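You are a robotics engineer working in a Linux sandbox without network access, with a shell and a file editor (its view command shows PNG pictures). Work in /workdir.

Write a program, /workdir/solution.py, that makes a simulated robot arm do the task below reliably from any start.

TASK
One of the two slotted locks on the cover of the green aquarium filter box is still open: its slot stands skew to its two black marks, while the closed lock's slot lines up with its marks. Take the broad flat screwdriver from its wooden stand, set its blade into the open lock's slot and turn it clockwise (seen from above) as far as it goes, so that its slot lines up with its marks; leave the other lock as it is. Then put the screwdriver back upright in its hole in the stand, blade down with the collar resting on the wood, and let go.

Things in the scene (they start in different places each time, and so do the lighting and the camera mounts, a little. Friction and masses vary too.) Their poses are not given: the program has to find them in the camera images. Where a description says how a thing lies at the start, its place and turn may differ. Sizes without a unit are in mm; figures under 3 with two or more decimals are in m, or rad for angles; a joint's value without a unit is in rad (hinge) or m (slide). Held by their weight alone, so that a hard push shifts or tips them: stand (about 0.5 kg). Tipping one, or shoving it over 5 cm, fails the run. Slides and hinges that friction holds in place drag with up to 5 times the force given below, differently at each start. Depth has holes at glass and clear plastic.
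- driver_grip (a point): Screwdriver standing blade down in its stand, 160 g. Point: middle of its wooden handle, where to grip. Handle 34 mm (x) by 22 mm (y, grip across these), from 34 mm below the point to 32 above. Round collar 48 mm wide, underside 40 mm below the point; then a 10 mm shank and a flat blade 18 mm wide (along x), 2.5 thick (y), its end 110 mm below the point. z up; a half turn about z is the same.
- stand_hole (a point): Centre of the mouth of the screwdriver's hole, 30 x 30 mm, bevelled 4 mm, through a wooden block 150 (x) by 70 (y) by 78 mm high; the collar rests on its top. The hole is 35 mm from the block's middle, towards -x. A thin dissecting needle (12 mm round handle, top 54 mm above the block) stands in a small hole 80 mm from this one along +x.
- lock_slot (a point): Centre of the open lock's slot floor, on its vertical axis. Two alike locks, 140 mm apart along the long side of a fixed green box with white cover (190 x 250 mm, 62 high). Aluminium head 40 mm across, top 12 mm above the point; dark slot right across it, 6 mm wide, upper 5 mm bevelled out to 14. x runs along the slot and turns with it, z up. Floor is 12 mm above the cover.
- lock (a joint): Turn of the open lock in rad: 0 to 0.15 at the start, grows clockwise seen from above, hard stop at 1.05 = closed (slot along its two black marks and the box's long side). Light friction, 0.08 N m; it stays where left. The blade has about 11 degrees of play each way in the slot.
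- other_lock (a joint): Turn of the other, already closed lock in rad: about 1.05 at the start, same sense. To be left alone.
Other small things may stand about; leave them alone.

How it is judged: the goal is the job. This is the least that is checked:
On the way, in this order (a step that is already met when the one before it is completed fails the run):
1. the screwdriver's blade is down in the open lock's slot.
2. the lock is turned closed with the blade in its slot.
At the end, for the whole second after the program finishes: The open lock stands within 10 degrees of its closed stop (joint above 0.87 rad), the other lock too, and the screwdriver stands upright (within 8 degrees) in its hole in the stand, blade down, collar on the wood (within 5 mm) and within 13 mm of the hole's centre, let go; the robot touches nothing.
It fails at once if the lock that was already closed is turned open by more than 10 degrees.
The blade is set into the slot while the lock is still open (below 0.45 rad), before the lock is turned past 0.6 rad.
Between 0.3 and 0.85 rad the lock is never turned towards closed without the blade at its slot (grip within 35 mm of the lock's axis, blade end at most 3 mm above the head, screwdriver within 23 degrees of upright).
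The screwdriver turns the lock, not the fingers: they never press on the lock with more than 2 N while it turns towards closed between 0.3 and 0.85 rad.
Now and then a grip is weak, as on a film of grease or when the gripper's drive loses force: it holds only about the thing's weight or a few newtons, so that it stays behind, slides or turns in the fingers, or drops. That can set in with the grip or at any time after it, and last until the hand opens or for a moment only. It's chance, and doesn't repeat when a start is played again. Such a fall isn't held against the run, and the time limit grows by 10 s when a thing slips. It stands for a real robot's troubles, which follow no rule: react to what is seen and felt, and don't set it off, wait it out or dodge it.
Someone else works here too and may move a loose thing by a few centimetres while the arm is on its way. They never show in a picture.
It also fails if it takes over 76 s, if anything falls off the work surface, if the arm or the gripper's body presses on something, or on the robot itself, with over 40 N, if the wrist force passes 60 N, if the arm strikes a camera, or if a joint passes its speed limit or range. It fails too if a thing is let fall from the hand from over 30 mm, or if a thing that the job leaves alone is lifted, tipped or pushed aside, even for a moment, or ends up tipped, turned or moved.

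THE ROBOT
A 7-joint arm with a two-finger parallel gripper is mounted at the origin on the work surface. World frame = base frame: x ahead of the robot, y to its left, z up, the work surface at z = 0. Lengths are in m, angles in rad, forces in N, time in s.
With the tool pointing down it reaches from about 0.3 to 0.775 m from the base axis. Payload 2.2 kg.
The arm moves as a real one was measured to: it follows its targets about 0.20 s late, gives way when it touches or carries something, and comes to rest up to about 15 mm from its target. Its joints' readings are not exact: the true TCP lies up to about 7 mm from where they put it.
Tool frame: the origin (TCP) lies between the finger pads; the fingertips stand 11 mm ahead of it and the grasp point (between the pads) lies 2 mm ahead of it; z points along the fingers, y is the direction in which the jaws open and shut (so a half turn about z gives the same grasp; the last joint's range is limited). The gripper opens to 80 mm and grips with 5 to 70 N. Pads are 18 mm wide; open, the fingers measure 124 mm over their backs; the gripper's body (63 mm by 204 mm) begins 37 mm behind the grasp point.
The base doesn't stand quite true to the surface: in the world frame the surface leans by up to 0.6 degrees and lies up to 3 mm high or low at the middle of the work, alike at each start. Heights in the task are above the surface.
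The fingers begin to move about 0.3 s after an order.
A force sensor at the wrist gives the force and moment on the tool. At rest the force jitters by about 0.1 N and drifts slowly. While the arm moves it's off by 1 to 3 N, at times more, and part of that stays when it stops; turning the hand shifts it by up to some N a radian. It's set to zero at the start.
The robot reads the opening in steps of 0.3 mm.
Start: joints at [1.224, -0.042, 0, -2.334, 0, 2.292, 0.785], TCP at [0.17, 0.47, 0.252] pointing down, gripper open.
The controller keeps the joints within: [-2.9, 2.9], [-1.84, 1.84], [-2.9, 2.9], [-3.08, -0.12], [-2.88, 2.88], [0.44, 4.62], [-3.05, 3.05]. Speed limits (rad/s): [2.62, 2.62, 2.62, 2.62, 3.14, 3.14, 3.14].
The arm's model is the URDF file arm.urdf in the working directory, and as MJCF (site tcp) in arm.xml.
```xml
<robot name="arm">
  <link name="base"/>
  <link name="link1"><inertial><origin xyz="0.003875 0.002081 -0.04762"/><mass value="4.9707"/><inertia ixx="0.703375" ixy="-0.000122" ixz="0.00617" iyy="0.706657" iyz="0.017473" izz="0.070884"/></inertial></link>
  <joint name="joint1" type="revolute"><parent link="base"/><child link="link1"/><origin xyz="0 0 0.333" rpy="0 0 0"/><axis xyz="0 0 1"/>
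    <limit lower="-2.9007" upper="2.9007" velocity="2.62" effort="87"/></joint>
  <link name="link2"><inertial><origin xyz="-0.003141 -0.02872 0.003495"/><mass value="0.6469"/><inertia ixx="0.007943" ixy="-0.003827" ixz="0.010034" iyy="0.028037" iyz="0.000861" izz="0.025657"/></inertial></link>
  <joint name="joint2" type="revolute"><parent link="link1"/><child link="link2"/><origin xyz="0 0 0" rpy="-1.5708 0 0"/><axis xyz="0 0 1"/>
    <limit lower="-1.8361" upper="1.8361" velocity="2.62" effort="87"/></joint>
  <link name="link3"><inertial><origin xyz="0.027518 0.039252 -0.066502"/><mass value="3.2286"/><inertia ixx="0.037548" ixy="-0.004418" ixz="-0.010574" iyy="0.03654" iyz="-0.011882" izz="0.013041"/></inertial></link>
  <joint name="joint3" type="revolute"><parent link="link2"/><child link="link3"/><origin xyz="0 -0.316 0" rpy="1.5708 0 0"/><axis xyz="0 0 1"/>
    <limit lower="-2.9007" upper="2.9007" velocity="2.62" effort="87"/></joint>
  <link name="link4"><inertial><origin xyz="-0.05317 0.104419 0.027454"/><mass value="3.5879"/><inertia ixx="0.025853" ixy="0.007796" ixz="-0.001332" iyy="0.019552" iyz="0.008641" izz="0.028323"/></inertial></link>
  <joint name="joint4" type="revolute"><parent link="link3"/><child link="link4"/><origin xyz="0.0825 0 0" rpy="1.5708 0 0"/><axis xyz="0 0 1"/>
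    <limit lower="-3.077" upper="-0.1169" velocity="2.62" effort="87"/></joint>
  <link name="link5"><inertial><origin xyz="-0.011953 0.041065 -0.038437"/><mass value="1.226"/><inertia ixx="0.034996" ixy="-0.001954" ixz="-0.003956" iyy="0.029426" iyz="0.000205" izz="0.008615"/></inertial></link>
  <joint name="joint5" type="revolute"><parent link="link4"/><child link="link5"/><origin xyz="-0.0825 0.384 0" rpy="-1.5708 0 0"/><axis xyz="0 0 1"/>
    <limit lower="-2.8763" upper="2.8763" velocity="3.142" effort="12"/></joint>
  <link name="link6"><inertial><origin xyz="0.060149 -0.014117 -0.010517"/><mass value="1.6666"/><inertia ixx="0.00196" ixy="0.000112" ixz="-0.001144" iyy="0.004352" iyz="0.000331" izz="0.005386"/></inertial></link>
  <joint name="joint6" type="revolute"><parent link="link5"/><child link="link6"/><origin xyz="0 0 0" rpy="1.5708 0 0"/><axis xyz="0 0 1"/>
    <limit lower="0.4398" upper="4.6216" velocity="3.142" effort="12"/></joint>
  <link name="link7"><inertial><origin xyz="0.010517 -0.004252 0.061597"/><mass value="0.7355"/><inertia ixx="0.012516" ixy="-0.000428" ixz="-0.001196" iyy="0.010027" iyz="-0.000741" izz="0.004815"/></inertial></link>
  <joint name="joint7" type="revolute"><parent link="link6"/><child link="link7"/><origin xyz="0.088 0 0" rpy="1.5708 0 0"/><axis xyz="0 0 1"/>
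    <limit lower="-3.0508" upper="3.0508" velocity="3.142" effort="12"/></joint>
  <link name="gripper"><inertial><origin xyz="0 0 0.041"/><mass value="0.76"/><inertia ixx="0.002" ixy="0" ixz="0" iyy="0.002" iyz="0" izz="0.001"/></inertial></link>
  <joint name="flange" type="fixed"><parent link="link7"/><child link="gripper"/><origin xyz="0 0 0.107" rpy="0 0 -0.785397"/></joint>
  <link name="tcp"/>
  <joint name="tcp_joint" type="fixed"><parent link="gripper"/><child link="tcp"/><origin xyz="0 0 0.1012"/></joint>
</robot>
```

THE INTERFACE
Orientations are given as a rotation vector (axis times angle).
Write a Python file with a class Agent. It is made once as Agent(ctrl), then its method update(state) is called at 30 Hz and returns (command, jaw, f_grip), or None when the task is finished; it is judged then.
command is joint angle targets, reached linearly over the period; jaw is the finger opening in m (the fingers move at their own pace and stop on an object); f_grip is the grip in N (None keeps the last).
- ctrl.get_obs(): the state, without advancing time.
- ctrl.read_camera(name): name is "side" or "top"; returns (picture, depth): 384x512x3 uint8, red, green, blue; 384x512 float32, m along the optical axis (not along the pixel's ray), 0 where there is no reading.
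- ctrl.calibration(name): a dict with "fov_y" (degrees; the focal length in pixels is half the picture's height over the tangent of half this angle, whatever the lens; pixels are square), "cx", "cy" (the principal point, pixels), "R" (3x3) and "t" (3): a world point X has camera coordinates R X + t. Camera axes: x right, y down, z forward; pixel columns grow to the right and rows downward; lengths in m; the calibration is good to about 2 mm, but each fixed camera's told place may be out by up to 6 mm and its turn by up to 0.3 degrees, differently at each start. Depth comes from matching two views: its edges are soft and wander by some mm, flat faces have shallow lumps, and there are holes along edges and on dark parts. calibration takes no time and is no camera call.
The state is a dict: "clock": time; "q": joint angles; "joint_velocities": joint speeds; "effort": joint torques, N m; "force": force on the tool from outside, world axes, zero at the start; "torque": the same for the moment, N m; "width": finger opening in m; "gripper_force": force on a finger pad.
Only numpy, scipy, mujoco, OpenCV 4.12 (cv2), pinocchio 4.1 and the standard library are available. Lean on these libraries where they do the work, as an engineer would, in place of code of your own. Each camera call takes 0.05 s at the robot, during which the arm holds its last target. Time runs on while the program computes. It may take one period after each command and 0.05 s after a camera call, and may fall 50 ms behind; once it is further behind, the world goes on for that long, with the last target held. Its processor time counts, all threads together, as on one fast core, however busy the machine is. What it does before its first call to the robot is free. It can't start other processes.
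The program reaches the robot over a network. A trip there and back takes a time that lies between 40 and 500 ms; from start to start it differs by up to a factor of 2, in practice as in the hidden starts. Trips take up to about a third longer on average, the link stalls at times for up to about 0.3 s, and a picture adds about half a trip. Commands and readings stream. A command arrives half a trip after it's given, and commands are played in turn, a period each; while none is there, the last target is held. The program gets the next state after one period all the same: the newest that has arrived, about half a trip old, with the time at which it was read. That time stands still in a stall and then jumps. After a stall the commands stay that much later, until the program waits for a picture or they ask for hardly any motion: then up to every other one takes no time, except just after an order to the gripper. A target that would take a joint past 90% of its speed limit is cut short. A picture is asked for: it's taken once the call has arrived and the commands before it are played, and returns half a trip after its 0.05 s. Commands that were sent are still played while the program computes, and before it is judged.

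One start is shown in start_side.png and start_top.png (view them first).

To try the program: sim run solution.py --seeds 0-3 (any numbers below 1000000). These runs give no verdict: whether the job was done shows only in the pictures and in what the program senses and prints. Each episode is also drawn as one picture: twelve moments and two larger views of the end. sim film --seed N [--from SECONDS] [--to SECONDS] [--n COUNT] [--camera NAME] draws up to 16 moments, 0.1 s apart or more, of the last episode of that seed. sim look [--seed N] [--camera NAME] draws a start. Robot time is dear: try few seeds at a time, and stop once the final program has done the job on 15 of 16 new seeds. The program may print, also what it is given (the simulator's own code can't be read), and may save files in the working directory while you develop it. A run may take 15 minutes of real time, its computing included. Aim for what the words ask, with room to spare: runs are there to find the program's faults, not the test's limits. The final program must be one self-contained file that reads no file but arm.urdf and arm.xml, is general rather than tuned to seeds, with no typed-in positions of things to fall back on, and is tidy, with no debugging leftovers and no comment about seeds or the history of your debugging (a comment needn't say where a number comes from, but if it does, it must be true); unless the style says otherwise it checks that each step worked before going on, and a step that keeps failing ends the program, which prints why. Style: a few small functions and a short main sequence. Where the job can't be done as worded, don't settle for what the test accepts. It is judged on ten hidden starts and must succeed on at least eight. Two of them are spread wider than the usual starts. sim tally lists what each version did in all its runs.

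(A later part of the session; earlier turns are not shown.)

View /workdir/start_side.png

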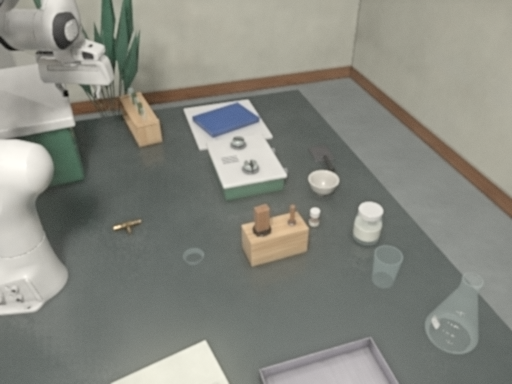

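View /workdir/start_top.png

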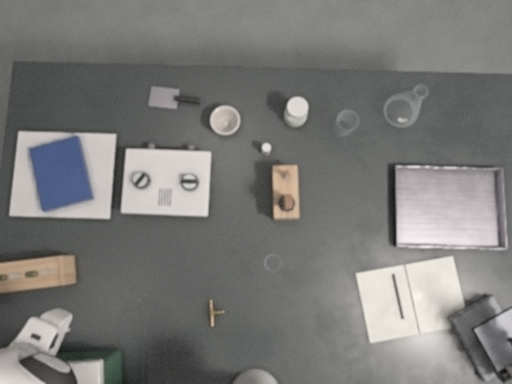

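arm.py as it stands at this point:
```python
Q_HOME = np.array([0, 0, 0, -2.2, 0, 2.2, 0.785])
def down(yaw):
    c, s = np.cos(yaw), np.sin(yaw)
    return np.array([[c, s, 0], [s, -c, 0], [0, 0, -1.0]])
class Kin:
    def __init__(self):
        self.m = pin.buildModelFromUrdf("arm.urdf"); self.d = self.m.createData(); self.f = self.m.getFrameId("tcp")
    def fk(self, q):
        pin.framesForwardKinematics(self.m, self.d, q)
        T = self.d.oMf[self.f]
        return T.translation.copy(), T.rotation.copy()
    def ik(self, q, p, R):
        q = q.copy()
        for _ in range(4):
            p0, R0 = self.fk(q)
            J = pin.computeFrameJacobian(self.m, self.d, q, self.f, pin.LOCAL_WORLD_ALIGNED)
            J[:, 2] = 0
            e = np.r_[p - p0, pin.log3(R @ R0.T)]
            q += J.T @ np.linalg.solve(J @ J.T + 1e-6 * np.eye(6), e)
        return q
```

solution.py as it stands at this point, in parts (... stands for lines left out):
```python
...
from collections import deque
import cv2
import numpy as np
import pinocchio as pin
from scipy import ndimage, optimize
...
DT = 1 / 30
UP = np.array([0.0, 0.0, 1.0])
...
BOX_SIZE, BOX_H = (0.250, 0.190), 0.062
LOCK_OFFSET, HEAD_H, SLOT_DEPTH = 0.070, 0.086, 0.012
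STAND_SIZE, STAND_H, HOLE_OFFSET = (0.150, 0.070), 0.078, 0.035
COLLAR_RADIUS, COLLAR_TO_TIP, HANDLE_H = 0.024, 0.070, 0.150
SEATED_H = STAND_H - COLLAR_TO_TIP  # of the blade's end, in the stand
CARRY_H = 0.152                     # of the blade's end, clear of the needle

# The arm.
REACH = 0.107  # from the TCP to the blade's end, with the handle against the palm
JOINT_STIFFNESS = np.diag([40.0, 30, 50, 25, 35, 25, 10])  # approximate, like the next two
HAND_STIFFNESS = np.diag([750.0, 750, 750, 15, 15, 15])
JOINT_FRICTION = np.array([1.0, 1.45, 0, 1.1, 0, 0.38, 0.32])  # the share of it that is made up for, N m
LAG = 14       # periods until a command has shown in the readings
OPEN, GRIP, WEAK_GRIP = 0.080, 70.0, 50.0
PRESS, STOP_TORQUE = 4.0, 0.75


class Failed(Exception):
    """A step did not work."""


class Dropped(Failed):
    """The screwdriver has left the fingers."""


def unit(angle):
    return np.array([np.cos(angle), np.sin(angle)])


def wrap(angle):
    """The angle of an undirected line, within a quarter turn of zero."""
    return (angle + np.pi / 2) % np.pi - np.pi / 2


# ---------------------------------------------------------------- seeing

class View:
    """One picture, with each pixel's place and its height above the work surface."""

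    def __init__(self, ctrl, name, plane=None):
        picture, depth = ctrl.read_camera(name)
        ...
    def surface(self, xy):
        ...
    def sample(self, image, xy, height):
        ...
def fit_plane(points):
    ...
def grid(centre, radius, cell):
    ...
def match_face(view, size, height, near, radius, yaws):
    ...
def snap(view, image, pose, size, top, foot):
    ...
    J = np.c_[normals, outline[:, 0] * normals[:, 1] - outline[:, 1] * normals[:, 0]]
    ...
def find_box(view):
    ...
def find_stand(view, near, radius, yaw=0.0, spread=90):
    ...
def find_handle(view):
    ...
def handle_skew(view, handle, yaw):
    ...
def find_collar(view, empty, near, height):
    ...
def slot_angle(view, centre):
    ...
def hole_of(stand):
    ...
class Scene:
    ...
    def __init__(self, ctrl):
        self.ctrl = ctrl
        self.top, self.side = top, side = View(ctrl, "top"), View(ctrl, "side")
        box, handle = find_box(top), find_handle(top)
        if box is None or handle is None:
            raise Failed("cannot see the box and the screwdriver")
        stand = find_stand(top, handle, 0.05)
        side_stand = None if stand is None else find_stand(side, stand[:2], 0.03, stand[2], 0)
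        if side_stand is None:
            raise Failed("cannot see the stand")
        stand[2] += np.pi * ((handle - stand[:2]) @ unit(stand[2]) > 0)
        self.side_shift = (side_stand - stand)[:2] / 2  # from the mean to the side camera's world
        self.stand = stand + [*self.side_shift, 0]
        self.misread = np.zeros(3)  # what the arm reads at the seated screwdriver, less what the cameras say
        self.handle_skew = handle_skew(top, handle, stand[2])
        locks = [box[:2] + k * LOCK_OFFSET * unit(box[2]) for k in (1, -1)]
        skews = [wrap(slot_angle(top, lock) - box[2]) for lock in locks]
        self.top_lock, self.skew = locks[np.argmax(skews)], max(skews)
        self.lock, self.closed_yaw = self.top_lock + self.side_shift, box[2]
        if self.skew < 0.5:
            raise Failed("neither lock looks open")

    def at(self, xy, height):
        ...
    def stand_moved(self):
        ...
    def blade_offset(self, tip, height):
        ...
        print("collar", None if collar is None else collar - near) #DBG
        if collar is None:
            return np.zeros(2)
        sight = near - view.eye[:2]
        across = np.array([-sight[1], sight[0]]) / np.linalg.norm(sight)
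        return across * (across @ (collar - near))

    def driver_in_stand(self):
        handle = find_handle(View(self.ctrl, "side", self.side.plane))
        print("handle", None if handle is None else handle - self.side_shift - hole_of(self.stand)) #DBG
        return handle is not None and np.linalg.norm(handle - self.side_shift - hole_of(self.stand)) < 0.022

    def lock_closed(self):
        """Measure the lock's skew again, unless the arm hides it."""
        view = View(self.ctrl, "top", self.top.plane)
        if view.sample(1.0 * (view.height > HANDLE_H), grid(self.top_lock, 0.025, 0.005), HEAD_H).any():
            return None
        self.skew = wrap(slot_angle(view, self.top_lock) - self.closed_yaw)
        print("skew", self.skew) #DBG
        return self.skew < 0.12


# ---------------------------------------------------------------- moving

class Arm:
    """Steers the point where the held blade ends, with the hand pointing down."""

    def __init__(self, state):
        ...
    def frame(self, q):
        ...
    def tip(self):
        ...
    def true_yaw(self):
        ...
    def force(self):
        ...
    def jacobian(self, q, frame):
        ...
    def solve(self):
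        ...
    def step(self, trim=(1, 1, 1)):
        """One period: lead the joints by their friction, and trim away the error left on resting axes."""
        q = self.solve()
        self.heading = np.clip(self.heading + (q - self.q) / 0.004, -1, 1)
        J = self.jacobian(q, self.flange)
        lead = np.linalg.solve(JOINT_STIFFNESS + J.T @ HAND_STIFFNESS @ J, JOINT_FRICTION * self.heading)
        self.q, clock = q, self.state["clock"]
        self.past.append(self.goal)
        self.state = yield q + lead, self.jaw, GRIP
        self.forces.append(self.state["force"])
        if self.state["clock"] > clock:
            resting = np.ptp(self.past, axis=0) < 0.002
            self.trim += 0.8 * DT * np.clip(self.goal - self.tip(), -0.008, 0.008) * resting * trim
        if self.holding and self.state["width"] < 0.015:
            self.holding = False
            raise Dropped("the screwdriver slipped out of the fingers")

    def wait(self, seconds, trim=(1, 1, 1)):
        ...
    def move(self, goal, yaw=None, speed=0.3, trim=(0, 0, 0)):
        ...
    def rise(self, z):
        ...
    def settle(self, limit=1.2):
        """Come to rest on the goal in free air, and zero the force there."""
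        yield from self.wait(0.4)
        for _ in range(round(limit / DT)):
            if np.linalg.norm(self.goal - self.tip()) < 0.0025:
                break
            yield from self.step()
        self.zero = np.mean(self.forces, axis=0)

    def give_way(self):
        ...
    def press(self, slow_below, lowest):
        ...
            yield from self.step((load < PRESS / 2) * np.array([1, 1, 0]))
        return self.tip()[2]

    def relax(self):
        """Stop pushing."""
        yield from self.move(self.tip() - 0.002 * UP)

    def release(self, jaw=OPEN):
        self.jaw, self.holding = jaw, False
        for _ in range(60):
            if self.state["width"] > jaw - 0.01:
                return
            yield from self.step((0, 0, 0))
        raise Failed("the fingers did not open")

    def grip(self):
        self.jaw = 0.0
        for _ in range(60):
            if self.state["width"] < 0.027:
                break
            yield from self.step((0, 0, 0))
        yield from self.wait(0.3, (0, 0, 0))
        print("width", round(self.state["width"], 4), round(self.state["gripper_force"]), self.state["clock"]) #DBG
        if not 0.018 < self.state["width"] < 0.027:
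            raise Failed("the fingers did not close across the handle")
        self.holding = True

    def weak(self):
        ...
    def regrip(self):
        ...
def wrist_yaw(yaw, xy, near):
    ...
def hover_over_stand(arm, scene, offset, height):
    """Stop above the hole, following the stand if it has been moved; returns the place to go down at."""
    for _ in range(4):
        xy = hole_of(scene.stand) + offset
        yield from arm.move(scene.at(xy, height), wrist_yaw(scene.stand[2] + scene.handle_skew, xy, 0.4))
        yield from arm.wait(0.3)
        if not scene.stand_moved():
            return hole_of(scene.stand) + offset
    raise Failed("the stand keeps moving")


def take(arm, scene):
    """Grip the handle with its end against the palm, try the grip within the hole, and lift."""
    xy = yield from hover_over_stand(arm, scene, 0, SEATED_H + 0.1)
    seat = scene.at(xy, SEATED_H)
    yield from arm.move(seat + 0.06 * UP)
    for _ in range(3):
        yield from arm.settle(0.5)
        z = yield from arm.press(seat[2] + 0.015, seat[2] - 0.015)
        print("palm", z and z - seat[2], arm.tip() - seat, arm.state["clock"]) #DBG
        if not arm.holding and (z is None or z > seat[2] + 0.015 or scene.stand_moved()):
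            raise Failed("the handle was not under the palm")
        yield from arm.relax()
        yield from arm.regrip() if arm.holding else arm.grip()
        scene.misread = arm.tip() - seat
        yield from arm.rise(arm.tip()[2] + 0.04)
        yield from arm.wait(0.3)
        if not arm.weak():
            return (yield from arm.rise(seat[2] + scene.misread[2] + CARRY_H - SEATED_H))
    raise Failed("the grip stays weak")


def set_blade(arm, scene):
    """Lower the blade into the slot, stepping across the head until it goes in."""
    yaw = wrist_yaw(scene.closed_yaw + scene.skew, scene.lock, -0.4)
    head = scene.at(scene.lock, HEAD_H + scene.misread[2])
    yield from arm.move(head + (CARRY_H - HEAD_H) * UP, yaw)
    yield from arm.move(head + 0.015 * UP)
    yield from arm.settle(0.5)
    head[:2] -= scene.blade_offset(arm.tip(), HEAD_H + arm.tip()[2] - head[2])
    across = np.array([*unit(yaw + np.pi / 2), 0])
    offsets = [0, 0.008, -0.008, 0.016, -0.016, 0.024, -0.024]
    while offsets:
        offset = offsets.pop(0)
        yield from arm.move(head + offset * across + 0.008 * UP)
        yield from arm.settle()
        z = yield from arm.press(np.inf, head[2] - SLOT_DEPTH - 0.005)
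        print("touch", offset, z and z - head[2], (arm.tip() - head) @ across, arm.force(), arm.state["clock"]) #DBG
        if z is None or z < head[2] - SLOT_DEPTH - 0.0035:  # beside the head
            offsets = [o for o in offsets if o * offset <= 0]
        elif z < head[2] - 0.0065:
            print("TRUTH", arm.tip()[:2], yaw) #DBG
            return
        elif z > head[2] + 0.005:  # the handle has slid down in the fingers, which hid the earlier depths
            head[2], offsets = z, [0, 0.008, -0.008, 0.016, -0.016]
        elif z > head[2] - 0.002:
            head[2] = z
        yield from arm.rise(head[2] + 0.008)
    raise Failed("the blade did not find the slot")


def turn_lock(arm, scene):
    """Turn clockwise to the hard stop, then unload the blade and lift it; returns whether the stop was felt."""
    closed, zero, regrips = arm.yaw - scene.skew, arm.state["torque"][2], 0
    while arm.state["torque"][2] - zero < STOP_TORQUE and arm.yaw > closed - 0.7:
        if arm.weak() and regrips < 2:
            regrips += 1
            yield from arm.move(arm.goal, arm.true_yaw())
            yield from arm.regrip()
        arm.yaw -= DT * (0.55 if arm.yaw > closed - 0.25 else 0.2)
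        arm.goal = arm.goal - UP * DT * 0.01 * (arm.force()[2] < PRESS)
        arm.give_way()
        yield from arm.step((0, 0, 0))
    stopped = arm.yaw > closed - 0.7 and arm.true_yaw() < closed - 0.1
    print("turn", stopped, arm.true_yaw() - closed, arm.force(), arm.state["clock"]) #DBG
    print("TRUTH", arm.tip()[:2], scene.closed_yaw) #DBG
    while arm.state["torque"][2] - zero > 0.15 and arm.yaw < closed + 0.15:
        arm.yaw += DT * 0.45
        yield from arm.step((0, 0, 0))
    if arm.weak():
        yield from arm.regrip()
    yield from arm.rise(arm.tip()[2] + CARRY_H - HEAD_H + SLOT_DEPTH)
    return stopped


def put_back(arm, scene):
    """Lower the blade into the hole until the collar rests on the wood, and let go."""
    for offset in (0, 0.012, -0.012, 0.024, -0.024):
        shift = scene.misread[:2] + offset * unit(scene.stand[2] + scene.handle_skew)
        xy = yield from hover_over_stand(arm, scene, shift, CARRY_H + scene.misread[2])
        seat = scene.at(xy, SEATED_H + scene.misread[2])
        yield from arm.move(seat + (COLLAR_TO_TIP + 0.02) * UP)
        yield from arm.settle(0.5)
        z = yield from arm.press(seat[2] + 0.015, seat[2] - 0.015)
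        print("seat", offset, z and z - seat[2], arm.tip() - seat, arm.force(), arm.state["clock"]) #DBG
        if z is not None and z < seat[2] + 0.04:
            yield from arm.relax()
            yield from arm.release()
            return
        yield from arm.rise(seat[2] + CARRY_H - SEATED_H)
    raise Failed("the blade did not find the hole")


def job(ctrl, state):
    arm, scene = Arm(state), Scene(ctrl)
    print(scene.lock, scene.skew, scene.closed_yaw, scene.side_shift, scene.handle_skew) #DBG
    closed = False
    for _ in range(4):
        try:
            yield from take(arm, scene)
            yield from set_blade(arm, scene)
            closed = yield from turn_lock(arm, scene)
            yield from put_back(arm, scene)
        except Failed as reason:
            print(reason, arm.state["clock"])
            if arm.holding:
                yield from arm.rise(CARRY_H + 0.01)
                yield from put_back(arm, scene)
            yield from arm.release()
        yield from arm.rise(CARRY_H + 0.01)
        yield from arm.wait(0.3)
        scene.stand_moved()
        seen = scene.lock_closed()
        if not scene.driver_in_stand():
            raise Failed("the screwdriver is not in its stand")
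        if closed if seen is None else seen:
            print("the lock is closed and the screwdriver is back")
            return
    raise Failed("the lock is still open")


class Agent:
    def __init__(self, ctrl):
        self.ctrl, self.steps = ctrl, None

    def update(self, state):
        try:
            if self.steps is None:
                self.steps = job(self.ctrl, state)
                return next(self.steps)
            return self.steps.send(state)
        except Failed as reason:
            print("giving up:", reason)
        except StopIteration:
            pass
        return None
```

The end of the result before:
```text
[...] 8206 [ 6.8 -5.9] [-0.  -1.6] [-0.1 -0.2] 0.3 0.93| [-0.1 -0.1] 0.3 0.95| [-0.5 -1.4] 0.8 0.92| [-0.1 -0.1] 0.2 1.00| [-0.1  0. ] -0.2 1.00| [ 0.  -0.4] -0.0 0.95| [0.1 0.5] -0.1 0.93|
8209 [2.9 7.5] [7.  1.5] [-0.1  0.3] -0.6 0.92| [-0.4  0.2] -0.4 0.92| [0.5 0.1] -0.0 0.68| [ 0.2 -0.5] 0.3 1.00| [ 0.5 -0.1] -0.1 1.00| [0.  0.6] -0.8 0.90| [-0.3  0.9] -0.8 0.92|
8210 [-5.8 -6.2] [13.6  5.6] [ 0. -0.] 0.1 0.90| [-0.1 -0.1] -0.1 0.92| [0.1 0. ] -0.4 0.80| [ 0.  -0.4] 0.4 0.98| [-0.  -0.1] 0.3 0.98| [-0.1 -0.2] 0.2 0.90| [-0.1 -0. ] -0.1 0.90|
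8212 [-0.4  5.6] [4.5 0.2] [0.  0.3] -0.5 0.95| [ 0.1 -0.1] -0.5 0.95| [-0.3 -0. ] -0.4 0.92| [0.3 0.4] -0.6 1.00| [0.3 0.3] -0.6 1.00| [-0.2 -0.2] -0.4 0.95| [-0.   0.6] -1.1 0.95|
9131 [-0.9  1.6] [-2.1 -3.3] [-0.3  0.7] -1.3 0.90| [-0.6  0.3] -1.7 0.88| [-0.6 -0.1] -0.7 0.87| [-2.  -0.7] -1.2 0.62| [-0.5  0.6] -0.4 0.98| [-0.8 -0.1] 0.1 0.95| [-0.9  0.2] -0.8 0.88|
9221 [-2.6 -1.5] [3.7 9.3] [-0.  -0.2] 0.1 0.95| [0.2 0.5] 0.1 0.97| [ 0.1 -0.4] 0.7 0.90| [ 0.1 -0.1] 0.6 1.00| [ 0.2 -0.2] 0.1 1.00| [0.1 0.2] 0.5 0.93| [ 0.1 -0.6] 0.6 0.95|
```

```bash
cd /workdir; cat > edit6.py <<'E'
exec(open('ed.py').read())
s='\n'.join(l for l in s.split('\n') if '#DBG' not in l)
between('class Dropped','def unit','')
rep('raise Dropped(','raise Failed(')
between('JOINT_STIFFNESS =','class Failed','''JOINT_STIFFNESS = np.diag([40.0, 30, 50, 25, 35, 25, 10])  # approximate, N m / rad
HAND_STIFFNESS = np.diag([750.0, 750, 750, 15, 15, 15])    # approximate, N / m and N m / rad
JOINT_FRICTION = np.array([1.0, 1.45, 0, 1.1, 0, 0.38, 0.32])  # the part that is made up for, N m
LAG = 14  # periods until a command has shown in the readings
OPEN, GRIP, WEAK_GRIP = 0.080, 70.0, 50.0
PRESS = 4.0         # force that counts as resting on something, N
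STOP_TORQUE = 0.75  # well above the lock's friction, N m
ALL_AXES, LEVEL, NO_AXES = np.ones(3), np.array([1.0, 1, 0]), np.zeros(3)


''')
between('    def lock_closed','# ------------------------------------------','''    def lock_closed(self, stop_felt):
        """Whether the slot lines up with the box; if the arm hides it, whether the stop was felt."""
        view = View(self.ctrl, "top", self.top.plane)
        if view.sample(1.0 * (view.height > HANDLE_H), grid(self.top_lock, 0.025, 0.005), HEAD_H).any():
            print("the arm hides the lock; its stop was", "felt" if stop_felt else "not felt")
            return stop_felt
        self.skew = wrap(slot_angle(view, self.top_lock) - self.closed_yaw)
        print(f"the slot stands {np.degrees(self.skew):.0f} degrees from its marks")
        return self.skew < 0.12


''')
between('    def step(','    def release','''    def step(self, trim=NO_AXES):
        """One period: lead the joints by their friction; on the `trim` axes, work off the error left at rest."""
        q = self.solve()
        self.heading = np.clip(self.heading + (q - self.q) / 0.004, -1, 1)
        J = self.jacobian(q, self.flange)
        lead = np.linalg.solve(JOINT_STIFFNESS + J.T @ HAND_STIFFNESS @ J, JOINT_FRICTION * self.heading)
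        self.q, clock = q, self.state["clock"]
        self.past.append(self.goal)
        self.state = yield q + lead, self.jaw, GRIP
        self.forces.append(self.state["force"])
        if self.state["clock"] > clock:
            resting = np.ptp(self.past, axis=0) < 0.002
            self.trim += 0.8 * DT * np.clip(self.goal - self.tip(), -0.008, 0.008) * resting * trim
        if self.holding and self.state["width"] < 0.015:
            self.holding = False
            raise Failed("the screwdriver slipped out of the fingers")

    def wait(self, seconds, trim=ALL_AXES):
        for _ in range(round(seconds / DT)):
            yield from self.step(trim)

    def move(self, goal, yaw=None, speed=0.3):
        """Go smoothly to the goal, on an arc about the base."""
        yaw = self.yaw if yaw is None else yaw
        start, end = (np.array([np.hypot(p[0], p[1]), np.arctan2(p[1], p[0]), p[2], turn])
                      for p, turn in ((self.goal, self.yaw), (goal, yaw)))
        n = round((0.45 + max(np.linalg.norm(goal - self.goal) / speed, abs(yaw - self.yaw) / 1.4)) / DT)
        for u in np.arange(1, n + 1) / n:
            radius, bearing, z, self.yaw = start + (end - start) * u ** 3 * (10 - 15 * u + 6 * u * u)
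            self.goal = np.array([*radius * unit(bearing), z])
            yield from self.step()

    def rise(self, z):
        yield from self.move(np.array([*self.goal[:2], max(z, self.goal[2])]), speed=0.2)

    def settle(self, limit=0.5):
        """Come to rest on the goal in free air, and zero the force there."""
        yield from self.wait(0.4)
        for _ in range(round(limit / DT)):
            if np.linalg.norm(self.goal - self.tip()) < 0.0025:
                break
            yield from self.step(ALL_AXES)
        self.zero = np.mean(self.forces, axis=0)

    def give_way(self):
        """Shift the goal with any sideways force that is clear of the sensor's error."""
        side = self.force() * LEVEL
        self.goal = self.goal + 0.003 * DT * side * max(0, 1 - 1.2 / (np.linalg.norm(side) + 1e-9))

    def press(self, expected):
        """Go down until something carries the hand; returns that height, or None if nothing does."""
        steady = 0
        while steady < 15:
            load = self.force()[2]
            if load > PRESS:
                steady += 1
            elif self.goal[2] > expected - 0.032:
                steady = max(steady - 2, 0)
                self.goal = self.goal - UP * DT * (0.02 if self.goal[2] < expected + 0.015 else 0.045)
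            else:
                return None
            if load > PRESS / 2:
                self.give_way()
            yield from self.step(NO_AXES if load > PRESS / 2 else LEVEL)
        return self.tip()[2]

    def relax(self):
        """Stop pushing, but stay in touch."""
        yield from self.move(self.tip() - 0.002 * UP)

''')
s=s.replace('self.step((0, 0, 0))','self.step()').replace('arm.step((0, 0, 0))','arm.step()').replace('0.3, (0, 0, 0))','0.3, NO_AXES)')
between('def take(','def turn_lock','''def take(arm, scene):
    """Grip the handle with its end against the palm, try the grip within the hole, and lift."""
    xy = yield from hover_over_stand(arm, scene, 0, SEATED_H + 0.1)
    seat = scene.at(xy, SEATED_H)
    yield from arm.move(seat + 0.06 * UP)
    for _ in range(3):
        yield from arm.settle()
        z = yield from arm.press(seat[2])
        if not arm.holding and (z is None or z > seat[2] + 0.018 or scene.stand_moved()):
            raise Failed("the handle was not under the palm")
        yield from arm.relax()
        yield from arm.regrip() if arm.holding else arm.grip()
        scene.misread = arm.tip() - seat
        yield from arm.rise(arm.tip()[2] + 0.04)
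        yield from arm.wait(0.3)
        if not arm.weak():
            yield from arm.rise(seat[2] + scene.misread[2] + CARRY_H - SEATED_H)
            return
    raise Failed("the grip stays weak")


def set_blade(arm, scene):
    """Lower the blade into the slot, stepping across the head until it goes in."""
    yaw = wrist_yaw(scene.closed_yaw + scene.skew, scene.lock, -0.4)
    head = scene.at(scene.lock, HEAD_H + scene.misread[2])
    yield from arm.move(head + (CARRY_H - HEAD_H) * UP, yaw)
    yield from arm.move(head + 0.03 * UP)
    yield from arm.settle()
    head[:2] -= scene.blade_offset(arm.tip(), HEAD_H + arm.tip()[2] - head[2])
    offsets = list(SLOT_SEARCH)
    while offsets:
        offset = offsets.pop(0)
        yield from arm.move(np.array([*head[:2] + offset * unit(yaw + np.pi / 2), arm.goal[2]]))
        yield from arm.settle(1.2)
        z = yield from arm.press(head[2])
        if z is None or z < head[2] - SLOT_DEPTH - 0.0035:  # beside the head
            offsets = [other for other in offsets if other * offset <= 0]
        elif z < head[2] - 0.0065:  # in the slot
            return
        elif z > head[2] + 0.005:  # the handle has slid down in the fingers, so earlier depths were misjudged
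            head[2], offsets = z, list(SLOT_SEARCH)
        elif z > head[2] - 0.002:  # on the head
            head[2] = z
        yield from arm.rise(head[2] + 0.008)
    raise Failed("the blade did not find the slot")


''')
rep('''
# The arm.''','''
# Where to try the blade, in turn: across the slot, and along the stand's hole.
SLOT_SEARCH = (0, 0.008, -0.008, 0.016, -0.016, 0.024, -0.024)
HOLE_SEARCH = (0, 0.012, -0.012, 0.024, -0.024)

# The arm.''')
between('def put_back','class Agent','''def put_back(arm, scene):
    """Lower the blade into the hole until the collar rests on the wood, and let go."""
    offsets = list(HOLE_SEARCH)
    while offsets:
        shift = scene.misread[:2] + offsets[0] * unit(scene.stand[2] + scene.handle_skew)
        xy = yield from hover_over_stand(arm, scene, shift, CARRY_H + scene.misread[2])
        seat = scene.at(xy, SEATED_H + scene.misread[2])
        yield from arm.move(seat + (COLLAR_TO_TIP + 0.02) * UP)
        yield from arm.settle()
        z = yield from arm.press(seat[2])
        if z is not None and z < seat[2] + 0.04:  # leaves room for a handle that has slid down in the fingers
            yield from arm.relax()
            yield from arm.release()
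            return
        yield from arm.rise(seat[2] + CARRY_H - SEATED_H)
        if not scene.stand_moved():
            offsets.pop(0)
    raise Failed("the blade did not find the hole")


def survey(ctrl):
    for _ in range(3):
        try:
            return Scene(ctrl)
        except Failed as reason:
            print(reason)
    raise Failed("the pictures do not show the job")


def job(ctrl, state):
    arm, scene, stop_felt = Arm(state), survey(ctrl), False
    for _ in range(4):
        try:
            yield from take(arm, scene)
            yield from set_blade(arm, scene)
            stop_felt = yield from turn_lock(arm, scene)
        except Failed as reason:
            print(reason)
        if arm.holding:
            yield from arm.rise(CARRY_H)
            try:
                yield from put_back(arm, scene)
            except Failed as reason:
                if arm.holding:
                    raise
                print(reason)
        yield from arm.release()
        yield from arm.rise(CARRY_H + 0.01)
        yield from arm.wait(0.3)
        if not scene.driver_in_stand():
            raise Failed("the screwdriver is not in its stand")
        if scene.lock_closed(stop_felt):
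            print("done: the lock is closed and the screwdriver is back")
            return
    raise Failed("the lock is still open")


''')
rep('''    def driver_in_stand(self):
''','''    def driver_in_stand(self):
        self.stand_moved()
''')
# keep the main sequence flat
between('def job(','class Agent','''def attempt(steps):
    """Run the steps; a failure is reported and gives None."""
    try:
        return (yield from steps)
    except Failed as reason:
        print(reason)


def close_lock(arm, scene):
    yield from take(arm, scene)
    yield from set_blade(arm, scene)
    return (yield from turn_lock(arm, scene))


def job(ctrl, state):
    arm, scene = Arm(state), survey(ctrl)
    for _ in range(4):
        stop_felt = yield from attempt(close_lock(arm, scene))
        if arm.holding:
            yield from attempt(put_back(arm, scene))
        if arm.holding:
            raise Failed("cannot put the screwdriver back")
        yield from arm.release()
        yield from arm.rise(CARRY_H + 0.01)
        yield from arm.wait(0.3)
        if not scene.driver_in_stand():
            raise Failed("the screwdriver is not in its stand")
        if scene.lock_closed(stop_felt):
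            print("done: the lock is closed and the screwdriver is back")
            return
    raise Failed("the lock is still open")


''')
rep('''    offsets = list(HOLE_SEARCH)
    while offsets:
''','''    offsets = list(HOLE_SEARCH)
    while offsets:
        yield from arm.rise(scene.at(arm.goal[:2], CARRY_H + scene.misread[2])[2])
''')
rep('''        yield from arm.rise(seat[2] + CARRY_H - SEATED_H)
        if not scene.stand_moved():''','''        if not scene.stand_moved():''')
rep('''    yield from arm.rise(arm.tip()[2] + CARRY_H - HEAD_H + SLOT_DEPTH)
''','')
rep('then unload the blade and lift it;','then unload the blade;')
save()
E
python edit6.py; cat solution.py
```

```text
"""Close the open lock of the filter box with the screwdriver, then put the screwdriver back.

The cameras find the box, the slot and the stand; touch settles the last millimetres.
Every motion is a generator that yields one command per control period.
"""
from collections import deque

import cv2
import numpy as np
import pinocchio as pin
from scipy import ndimage, optimize

cv2.setNumThreads(1)

DT = 1 / 30
UP = np.array([0.0, 0.0, 1.0])

# Sizes of the things; heights are above the work surface.
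BOX_SIZE, BOX_H = (0.250, 0.190), 0.062
LOCK_OFFSET, HEAD_H, SLOT_DEPTH = 0.070, 0.086, 0.012
STAND_SIZE, STAND_H, HOLE_OFFSET = (0.150, 0.070), 0.078, 0.035
COLLAR_RADIUS, COLLAR_TO_TIP, HANDLE_H = 0.024, 0.070, 0.150
SEATED_H = STAND_H - COLLAR_TO_TIP  # of the blade's end, in the stand
CARRY_H = 0.152                     # of the blade's end, clear of the needle

# Where to try the blade, in turn: across the slot, and along the stand's hole.
SLOT_SEARCH = (0, 0.008, -0.008, 0.016, -0.016, 0.024, -0.024)
HOLE_SEARCH = (0, 0.012, -0.012, 0.024, -0.024)

# The arm.
REACH = 0.107  # from the TCP to the blade's end, with the handle against the palm
JOINT_STIFFNESS = np.diag([40.0, 30, 50, 25, 35, 25, 10])  # approximate, N m / rad
HAND_STIFFNESS = np.diag([750.0, 750, 750, 15, 15, 15])    # approximate, N / m and N m / rad
JOINT_FRICTION = np.array([1.0, 1.45, 0, 1.1, 0, 0.38, 0.32])  # the part that is made up for, N m
LAG = 14  # periods until a command has shown in the readings
OPEN, GRIP, WEAK_GRIP = 0.080, 70.0, 50.0
PRESS = 4.0         # force that counts as resting on something, N
STOP_TORQUE = 0.75  # well above the lock's friction, N m
ALL_AXES, LEVEL, NO_AXES = np.ones(3), np.array([1.0, 1, 0]), np.zeros(3)


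class Failed(Exception):
    """A step did not work."""


def unit(angle):
    return np.array([np.cos(angle), np.sin(angle)])


def wrap(angle):
    """The angle of an undirected line, within a quarter turn of zero."""
    return (angle + np.pi / 2) % np.pi - np.pi / 2


# ---------------------------------------------------------------- seeing

class View:
    """One picture, with each pixel's place and its height above the work surface."""

    def __init__(self, ctrl, name, plane=None):
        picture, depth = ctrl.read_camera(name)
        cal = ctrl.calibration(name)
        self.R, self.t = np.array(cal["R"]), np.array(cal["t"])
        self.focal = depth.shape[0] / 2 / np.tan(np.radians(cal["fov_y"]) / 2)
        self.centre = np.array([cal["cx"], cal["cy"]])
        self.eye = -self.R.T @ self.t
        red, green, blue = cv2.split(picture.astype(np.float32))
        self.grey = (red + green + blue) / 3
        self.brown = red - blue
        v, u = np.indices(depth.shape)
        rays = np.dstack([(u - cal["cx"]) / self.focal, (v - cal["cy"]) / self.focal, np.ones(depth.shape)])
        points = (rays * np.where(depth > 0, depth, np.nan)[..., None] - self.t) @ self.R
        self.xy = points[..., :2]
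        self.in_reach = (np.hypot(points[..., 0], points[..., 1]) < 0.85) & (points[..., 0] > 0.15)
        self.plane = fit_plane(points[self.in_reach][::7]) if plane is None else plane
        self.height = points[..., 2] - self.surface(self.xy)

    def surface(self, xy):
        return xy @ self.plane[:2] + self.plane[2]

    def sample(self, image, xy, height):
        """The image's values where it shows the places xy at the given height."""
        p = np.concatenate([xy, (self.surface(xy) + height)[..., None]], -1) @ self.R.T + self.t
        uv = self.focal * p[..., :2] / p[..., 2:] + self.centre
        return ndimage.map_coordinates(image, [uv[..., 1], uv[..., 0]], order=1, mode="nearest")


def fit_plane(points):
    points = points[abs(points[:, 2]) < 0.025]
    A, keep = np.c_[points[:, :2], np.ones(len(points))], slice(None)
    for _ in range(5):
        plane = np.linalg.lstsq(A[keep], points[keep, 2], rcond=None)[0]
        miss = points[:, 2] - A @ plane
        keep = abs(miss) < 2 * miss[keep].std()
    return plane


def grid(centre, radius, cell):
    steps = cell * np.arange(-round(radius / cell), round(radius / cell) + 1)
    return np.dstack(np.meshgrid(steps, steps)) + centre


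def match_face(view, size, height, near, radius, yaws):
    """Rough pose (x, y, yaw) of a level rectangle, from depth; hidden parts count for nothing."""
    cell, margin = 0.005, 0.02
    half = np.array(size) / 2
    evidence = 1.0 * (abs(view.height - height) < 0.011) - (view.height < height - 0.02)
    local = grid(0, np.hypot(*half) + margin, cell)
    places = grid(near, radius + local.max(), cell)
    seen = view.sample(evidence, places, height).astype(np.float32)
    found = []
    for yaw in yaws:
        out = (abs(local @ np.c_[unit(yaw), unit(yaw + np.pi / 2)]) - half).max(-1)
        shape = (2.0 * (out < 0) - (out < margin)).astype(np.float32)
        _, score, _, (i, j) = cv2.minMaxLoc(cv2.matchTemplate(seen, shape, cv2.TM_CCORR))
        found.append((score, *places[j + len(local) // 2, i + len(local) // 2], yaw))
    return np.array(max(found)[1:])


def snap(view, image, pose, size, top, foot):
    """Move a block's outline onto the image's falling edges; returns the pose and the share that fits.

    The outline runs at height `foot` on the sides that face the camera, and at `top` on the others."""
    normals = np.repeat([[1.0, 0], [0, 1], [-1, 0], [0, -1]], 15, axis=0)
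    outline = (normals + np.tile(np.linspace(-0.85, 0.85, 15), 4)[:, None] * normals[:, ::-1]) * size / 2
    J = np.c_[normals, outline[:, 0] * normals[:, 1] - outline[:, 1] * normals[:, 0]]
    slant = np.linalg.norm(view.eye[:2] - pose[:2]) / view.eye[2]
    for span in (0.008 + 0.016 * slant, 0.008, 0.008):  # the rough pose is worse in a slanting view
        axes = np.array([unit(pose[2]), unit(pose[2] + np.pi / 2)])
        facing = np.sum(normals * (axes @ (view.eye[:2] - pose[:2]) - outline), axis=1) > 0
        steps = np.arange(-span, span, 0.0005)
        across = pose[:2] + (outline[:, None] + normals[:, None] * steps[:, None]) @ axes
        fall = -ndimage.gaussian_filter1d(view.sample(image, across, np.where(facing, foot, top)[:, None]), 3, order=1)
        edge, weight = steps[fall.argmax(1)], np.clip(fall.max(1), 0, 1 - 0.3 * facing)
        shift = optimize.least_squares(lambda d: weight * (J @ d - edge), np.zeros(3),
                                       lambda d: weight[:, None] * J, loss="cauchy", f_scale=0.002).x
        pose = pose + [*(shift[:2] @ axes), shift[2]]
    return pose, np.mean((abs(J @ shift - edge) < 0.004) & (weight > 0.4))


def find_box(view):
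    """Pose (x, y, yaw) of the box, by its white cover, or None."""
    rough = match_face(view, BOX_SIZE, BOX_H, (0.45, 0), 0.5, np.radians(np.arange(0, 180, 5)))
    pose, share = snap(view, view.grey, rough, BOX_SIZE, BOX_H, BOX_H)
    return pose if share > 0.5 else None


def find_stand(view, near, radius, yaw=0.0, spread=90):
    """Pose (x, y, yaw) of the stand, by its brown outline, or None."""
    rough = match_face(view, STAND_SIZE, STAND_H, near, radius, yaw + np.radians(np.arange(-spread, spread + 1, 5)))
    pose, share = snap(view, view.brown, rough, STAND_SIZE, STAND_H, 0.0)
    return pose if share > 0.4 else None


def find_handle(view):
    """Place of the upright screwdriver's brown handle, or None."""
    labels, n = ndimage.label(view.in_reach & (abs(view.height - HANDLE_H) < 0.02) & (view.brown > 0.2 * view.grey + 2))
    sizes = np.bincount(labels.ravel())[1:]
    if n == 0 or sizes.max() < 25:
        return None
    return view.xy[labels == sizes.argmax() + 1].mean(0)


def handle_skew(view, handle, yaw):
    """Turn of the handle against a given yaw, from the edges of its rectangular outline."""
    local = grid(0, 0.03, 0.001)
    dy, dx = np.gradient(ndimage.gaussian_filter(view.sample(view.grey, handle + local, HANDLE_H - 0.01), 1.2))
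    edges, weight = dx + 1j * dy, np.exp(-(np.linalg.norm(local, axis=-1) / 0.017) ** 4)
    return np.angle(np.sum(weight * abs(edges) ** 2 * np.exp(4j * (np.angle(edges) - yaw)))) / 4


def find_collar(view, empty, near, height):
    """Place of the held screwdriver, from the near rim of its collar darkening the empty scene; or None."""
    dark = np.clip((0.9 - view.grey / (empty.grey + 1)) / 0.35, 0, 1)
    towards = view.eye[:2] - near
    arc = np.radians(np.arange(20, 100, 8))
    rim = unit(np.arctan2(towards[1], towards[0]) + np.r_[-arc, arc]).T
    places = grid(near, 0.026, 0.001).reshape(-1, 1, 2)
    inner, outer = (view.sample(dark, places + (COLLAR_RADIUS + d) * rim, height) for d in (-0.004, 0.004))
    score = (inner - outer).mean(1)
    return places[score.argmax(), 0] if score.max() > 0.25 else None


def slot_angle(view, centre):
    """Direction of the darkest line across a lock's head."""
    angles = np.radians(np.arange(180))
    lines = centre + unit(angles).T[:, None] * np.linspace(-0.016, 0.016, 17)[:, None]
    shade = view.sample(view.grey, lines, HEAD_H - SLOT_DEPTH / 3).mean(1)
    return angles[ndimage.gaussian_filter1d(shade, 6, mode="wrap").argmin()]


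def hole_of(stand):
    return stand[:2] - HOLE_OFFSET * unit(stand[2])


class Scene:
    """Where the things are: the mean of what the two cameras show."""

    def __init__(self, ctrl):
        self.ctrl = ctrl
        self.top, self.side = top, side = View(ctrl, "top"), View(ctrl, "side")
        box, handle = find_box(top), find_handle(top)
        if box is None or handle is None:
            raise Failed("cannot see the box and the screwdriver")
        stand = find_stand(top, handle, 0.05)
        side_stand = None if stand is None else find_stand(side, stand[:2], 0.03, stand[2], 0)
        if side_stand is None:
            raise Failed("cannot see the stand")
        stand[2] += np.pi * ((handle - stand[:2]) @ unit(stand[2]) > 0)
        self.side_shift = (side_stand - stand)[:2] / 2  # from the mean to the side camera's world
        self.stand = stand + [*self.side_shift, 0]
        self.misread = np.zeros(3)  # what the arm reads at the seated screwdriver, less what the cameras say
        self.handle_skew = handle_skew(top, handle, stand[2])
        locks = [box[:2] + k * LOCK_OFFSET * unit(box[2]) for k in (1, -1)]
        skews = [wrap(slot_angle(top, lock) - box[2]) for lock in locks]
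        self.top_lock, self.skew = locks[np.argmax(skews)], max(skews)
        self.lock, self.closed_yaw = self.top_lock + self.side_shift, box[2]
        if self.skew < 0.5:
            raise Failed("neither lock looks open")

    def at(self, xy, height):
        return np.array([*xy, (self.top.surface(xy) + self.side.surface(xy)) / 2 + height])

    def stand_moved(self):
        """Find the stand again, from the side, where the arm hides little of it."""
        view = View(self.ctrl, "side", self.side.plane)
        stand = find_stand(view, self.stand[:2] + self.side_shift, 0.08, self.stand[2], 40)
        if stand is None:
            return False
        stand[:2] -= self.side_shift
        moved = np.linalg.norm(hole_of(stand) - hole_of(self.stand)) > 0.006
        if moved:
            self.stand = stand
        return moved

    def blade_offset(self, tip, height):
        """How far across its line of sight the side camera sees the blade from where the arm reads it."""
        view, near = View(self.ctrl, "side", self.side.plane), tip[:2] + self.side_shift
        collar = find_collar(view, self.side, near, height + COLLAR_TO_TIP)
        if collar is None:
            return np.zeros(2)
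        sight = near - view.eye[:2]
        across = np.array([-sight[1], sight[0]]) / np.linalg.norm(sight)
        return across * (across @ (collar - near))

    def driver_in_stand(self):
        self.stand_moved()
        handle = find_handle(View(self.ctrl, "side", self.side.plane))
        return handle is not None and np.linalg.norm(handle - self.side_shift - hole_of(self.stand)) < 0.022

    def lock_closed(self, stop_felt):
        """Whether the slot lines up with the box; if the arm hides it, whether the stop was felt."""
        view = View(self.ctrl, "top", self.top.plane)
        if view.sample(1.0 * (view.height > HANDLE_H), grid(self.top_lock, 0.025, 0.005), HEAD_H).any():
            print("the arm hides the lock; its stop was", "felt" if stop_felt else "not felt")
            return stop_felt
        self.skew = wrap(slot_angle(view, self.top_lock) - self.closed_yaw)
        print(f"the slot stands {np.degrees(self.skew):.0f} degrees from its marks")
        return self.skew < 0.12


# ---------------------------------------------------------------- moving

class Arm:
    """Steers the point where the held blade ends, with the hand pointing down."""

    def __init__(self, state):
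        self.model = pin.buildModelFromUrdf("arm.urdf")
        self.data = self.model.createData()
        self.tcp, self.flange = self.model.getFrameId("tcp"), self.model.getFrameId("gripper")
        self.state, self.q = state, np.array(state["q"])
        self.goal, self.yaw = self.tip(), self.true_yaw()
        self.past = deque([self.goal.copy()] * LAG, LAG)
        self.trim, self.heading = np.zeros(3), np.zeros(7)
        self.forces, self.zero = deque([np.zeros(3)], 3), np.zeros(3)
        self.jaw, self.holding = OPEN, False

    def frame(self, q):
        pin.framesForwardKinematics(self.model, self.data, np.array(q))
        return self.data.oMf[self.tcp]

    def tip(self):
        return self.frame(self.state["q"]).act(REACH * UP)

    def true_yaw(self):
        q = self.state["q"]
        rough = q[0] + q[2] + np.pi / 4 - q[6]
        x = self.frame(q).rotation[:, 0]
        return rough + wrap(np.arctan2(x[1], x[0]) - rough)

    def force(self):
        return np.mean(self.forces, axis=0) - self.zero

    def jacobian(self, q, frame):
        return pin.computeFrameJacobian(self.model, self.data, q, frame, pin.LOCAL_WORLD_ALIGNED)

    def solve(self):
        """Joint angles for the goal; joint 3 stays put, which keeps the elbow up."""
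        R = pin.rpy.rpyToMatrix(np.pi, 0, self.yaw)
        place, q = self.goal + self.trim - REACH * R[:, 2], self.q.copy()
        for _ in range(3):
            now = self.frame(q)
            error = np.r_[place - now.translation, pin.log3(R @ now.rotation.T)]
            J = self.jacobian(q, self.tcp)
            J[:, 2] = 0
            q += J.T @ np.linalg.solve(J @ J.T + 1e-4 * np.eye(6), error)
        return q

    def step(self, trim=NO_AXES):
        """One period: lead the joints by their friction; on the `trim` axes, work off the error left at rest."""
        q = self.solve()
        self.heading = np.clip(self.heading + (q - self.q) / 0.004, -1, 1)
        J = self.jacobian(q, self.flange)
        lead = np.linalg.solve(JOINT_STIFFNESS + J.T @ HAND_STIFFNESS @ J, JOINT_FRICTION * self.heading)
        self.q, clock = q, self.state["clock"]
        self.past.append(self.goal)
        self.state = yield q + lead, self.jaw, GRIP
        self.forces.append(self.state["force"])
        if self.state["clock"] > clock:
            resting = np.ptp(self.past, axis=0) < 0.002
            self.trim += 0.8 * DT * np.clip(self.goal - self.tip(), -0.008, 0.008) * resting * trim
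        if self.holding and self.state["width"] < 0.015:
            self.holding = False
            raise Failed("the screwdriver slipped out of the fingers")

    def wait(self, seconds, trim=ALL_AXES):
        for _ in range(round(seconds / DT)):
            yield from self.step(trim)

    def move(self, goal, yaw=None, speed=0.3):
        """Go smoothly to the goal, on an arc about the base."""
        yaw = self.yaw if yaw is None else yaw
        start, end = (np.array([np.hypot(p[0], p[1]), np.arctan2(p[1], p[0]), p[2], turn])
                      for p, turn in ((self.goal, self.yaw), (goal, yaw)))
        n = round((0.45 + max(np.linalg.norm(goal - self.goal) / speed, abs(yaw - self.yaw) / 1.4)) / DT)
        for u in np.arange(1, n + 1) / n:
            radius, bearing, z, self.yaw = start + (end - start) * u ** 3 * (10 - 15 * u + 6 * u * u)
            self.goal = np.array([*radius * unit(bearing), z])
            yield from self.step()

    def rise(self, z):
        yield from self.move(np.array([*self.goal[:2], max(z, self.goal[2])]), speed=0.2)

    def settle(self, limit=0.5):
        """Come to rest on the goal in free air, and zero the force there."""
        yield from self.wait(0.4)
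        for _ in range(round(limit / DT)):
            if np.linalg.norm(self.goal - self.tip()) < 0.0025:
                break
            yield from self.step(ALL_AXES)
        self.zero = np.mean(self.forces, axis=0)

    def give_way(self):
        """Shift the goal with any sideways force that is clear of the sensor's error."""
        side = self.force() * LEVEL
        self.goal = self.goal + 0.003 * DT * side * max(0, 1 - 1.2 / (np.linalg.norm(side) + 1e-9))

    def press(self, expected):
        """Go down until something carries the hand; returns that height, or None if nothing does."""
        steady = 0
        while steady < 15:
            load = self.force()[2]
            if load > PRESS:
                steady += 1
            elif self.goal[2] > expected - 0.032:
                steady = max(steady - 2, 0)
                self.goal = self.goal - UP * DT * (0.02 if self.goal[2] < expected + 0.015 else 0.045)
            else:
                return None
            if load > PRESS / 2:
                self.give_way()
            yield from self.step(NO_AXES if load > PRESS / 2 else LEVEL)
        return self.tip()[2]

    def relax(self):
        """Stop pushing, but stay in touch."""
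        yield from self.move(self.tip() - 0.002 * UP)

    def release(self, jaw=OPEN):
        self.jaw, self.holding = jaw, False
        for _ in range(60):
            if self.state["width"] > jaw - 0.01:
                return
            yield from self.step()
        raise Failed("the fingers did not open")

    def grip(self):
        self.jaw = 0.0
        for _ in range(60):
            if self.state["width"] < 0.027:
                break
            yield from self.step()
        yield from self.wait(0.3, NO_AXES)
        if not 0.018 < self.state["width"] < 0.027:
            raise Failed("the fingers did not close across the handle")
        self.holding = True

    def weak(self):
        return self.state["gripper_force"] < WEAK_GRIP

    def regrip(self):
        """Take a fresh grip on a screwdriver that is pinned under the palm."""
        print("the grip is weak: gripping again")
        yield from self.release(0.05)
        yield from self.grip()


def wrist_yaw(yaw, xy, near):
    """Of the hand's turns that match a line's direction, the one that puts joint 7 nearest to `near`."""
    best = np.arctan2(xy[1], xy[0]) + np.pi / 4 - near
    return best + wrap(yaw - best)


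# ---------------------------------------------------------------- the job

def hover_over_stand(arm, scene, offset, height):
    """Stop above the hole, following the stand if it has been moved; returns the place to go down at."""
    for _ in range(4):
        xy = hole_of(scene.stand) + offset
        yield from arm.move(scene.at(xy, height), wrist_yaw(scene.stand[2] + scene.handle_skew, xy, 0.4))
        yield from arm.wait(0.3)
        if not scene.stand_moved():
            return hole_of(scene.stand) + offset
    raise Failed("the stand keeps moving")


def take(arm, scene):
    """Grip the handle with its end against the palm, try the grip within the hole, and lift."""
    xy = yield from hover_over_stand(arm, scene, 0, SEATED_H + 0.1)
    seat = scene.at(xy, SEATED_H)
    yield from arm.move(seat + 0.06 * UP)
    for _ in range(3):
        yield from arm.settle()
        z = yield from arm.press(seat[2])
        if not arm.holding and (z is None or z > seat[2] + 0.018 or scene.stand_moved()):
            raise Failed("the handle was not under the palm")
        yield from arm.relax()
        yield from arm.regrip() if arm.holding else arm.grip()
        scene.misread = arm.tip() - seat
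        yield from arm.rise(arm.tip()[2] + 0.04)
        yield from arm.wait(0.3)
        if not arm.weak():
            yield from arm.rise(seat[2] + scene.misread[2] + CARRY_H - SEATED_H)
            return
    raise Failed("the grip stays weak")


def set_blade(arm, scene):
    """Lower the blade into the slot, stepping across the head until it goes in."""
    yaw = wrist_yaw(scene.closed_yaw + scene.skew, scene.lock, -0.4)
    head = scene.at(scene.lock, HEAD_H + scene.misread[2])
    yield from arm.move(head + (CARRY_H - HEAD_H) * UP, yaw)
    yield from arm.move(head + 0.03 * UP)
    yield from arm.settle()
    head[:2] -= scene.blade_offset(arm.tip(), HEAD_H + arm.tip()[2] - head[2])
    offsets = list(SLOT_SEARCH)
    while offsets:
        offset = offsets.pop(0)
        yield from arm.move(np.array([*head[:2] + offset * unit(yaw + np.pi / 2), arm.goal[2]]))
        yield from arm.settle(1.2)
        z = yield from arm.press(head[2])
        if z is None or z < head[2] - SLOT_DEPTH - 0.0035:  # beside the head
            offsets = [other for other in offsets if other * offset <= 0]
        elif z < head[2] - 0.0065:  # in the slot
            return
        elif z > head[2] + 0.005:  # the handle has slid down in the fingers, so earlier depths were misjudged
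            head[2], offsets = z, list(SLOT_SEARCH)
        elif z > head[2] - 0.002:  # on the head
            head[2] = z
        yield from arm.rise(head[2] + 0.008)
    raise Failed("the blade did not find the slot")


def turn_lock(arm, scene):
    """Turn clockwise to the hard stop, then unload the blade; returns whether the stop was felt."""
    closed, zero, regrips = arm.yaw - scene.skew, arm.state["torque"][2], 0
    while arm.state["torque"][2] - zero < STOP_TORQUE and arm.yaw > closed - 0.7:
        if arm.weak() and regrips < 2:
            regrips += 1
            yield from arm.move(arm.goal, arm.true_yaw())
            yield from arm.regrip()
        arm.yaw -= DT * (0.55 if arm.yaw > closed - 0.25 else 0.2)
        arm.goal = arm.goal - UP * DT * 0.01 * (arm.force()[2] < PRESS)
        arm.give_way()
        yield from arm.step()
    stopped = arm.yaw > closed - 0.7 and arm.true_yaw() < closed - 0.1
    while arm.state["torque"][2] - zero > 0.15 and arm.yaw < closed + 0.15:
        arm.yaw += DT * 0.45
        yield from arm.step()
    if arm.weak():
        yield from arm.regrip()
    return stopped


def put_back(arm, scene):
    """Lower the blade into the hole until the collar rests on the wood, and let go."""
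    offsets = list(HOLE_SEARCH)
    while offsets:
        yield from arm.rise(scene.at(arm.goal[:2], CARRY_H + scene.misread[2])[2])
        shift = scene.misread[:2] + offsets[0] * unit(scene.stand[2] + scene.handle_skew)
        xy = yield from hover_over_stand(arm, scene, shift, CARRY_H + scene.misread[2])
        seat = scene.at(xy, SEATED_H + scene.misread[2])
        yield from arm.move(seat + (COLLAR_TO_TIP + 0.02) * UP)
        yield from arm.settle()
        z = yield from arm.press(seat[2])
        if z is not None and z < seat[2] + 0.04:  # leaves room for a handle that has slid down in the fingers
            yield from arm.relax()
            yield from arm.release()
            return
        if not scene.stand_moved():
            offsets.pop(0)
    raise Failed("the blade did not find the hole")


def survey(ctrl):
    for _ in range(3):
        try:
            return Scene(ctrl)
        except Failed as reason:
            print(reason)
    raise Failed("the pictures do not show the job")


def attempt(steps):
    """Run the steps; a failure is reported and gives None."""
    try:
        return (yield from steps)
    except Failed as reason:
        print(reason)


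def close_lock(arm, scene):
    yield from take(arm, scene)
    yield from set_blade(arm, scene)
    return (yield from turn_lock(arm, scene))


def job(ctrl, state):
    arm, scene = Arm(state), survey(ctrl)
    for _ in range(4):
        stop_felt = yield from attempt(close_lock(arm, scene))
        if arm.holding:
            yield from attempt(put_back(arm, scene))
        if arm.holding:
            raise Failed("cannot put the screwdriver back")
        yield from arm.release()
        yield from arm.rise(CARRY_H + 0.01)
        yield from arm.wait(0.3)
        if not scene.driver_in_stand():
            raise Failed("the screwdriver is not in its stand")
        if scene.lock_closed(stop_felt):
            print("done: the lock is closed and the screwdriver is back")
            return
    raise Failed("the lock is still open")


class Agent:
    def __init__(self, ctrl):
        self.ctrl, self.steps = ctrl, None

    def update(self, state):
        try:
            if self.steps is None:
                self.steps = job(self.ctrl, state)
                return next(self.steps)
            return self.steps.send(state)
        except Failed as reason:
            print("giving up:", reason)
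        except StopIteration:
            pass
        return None
```

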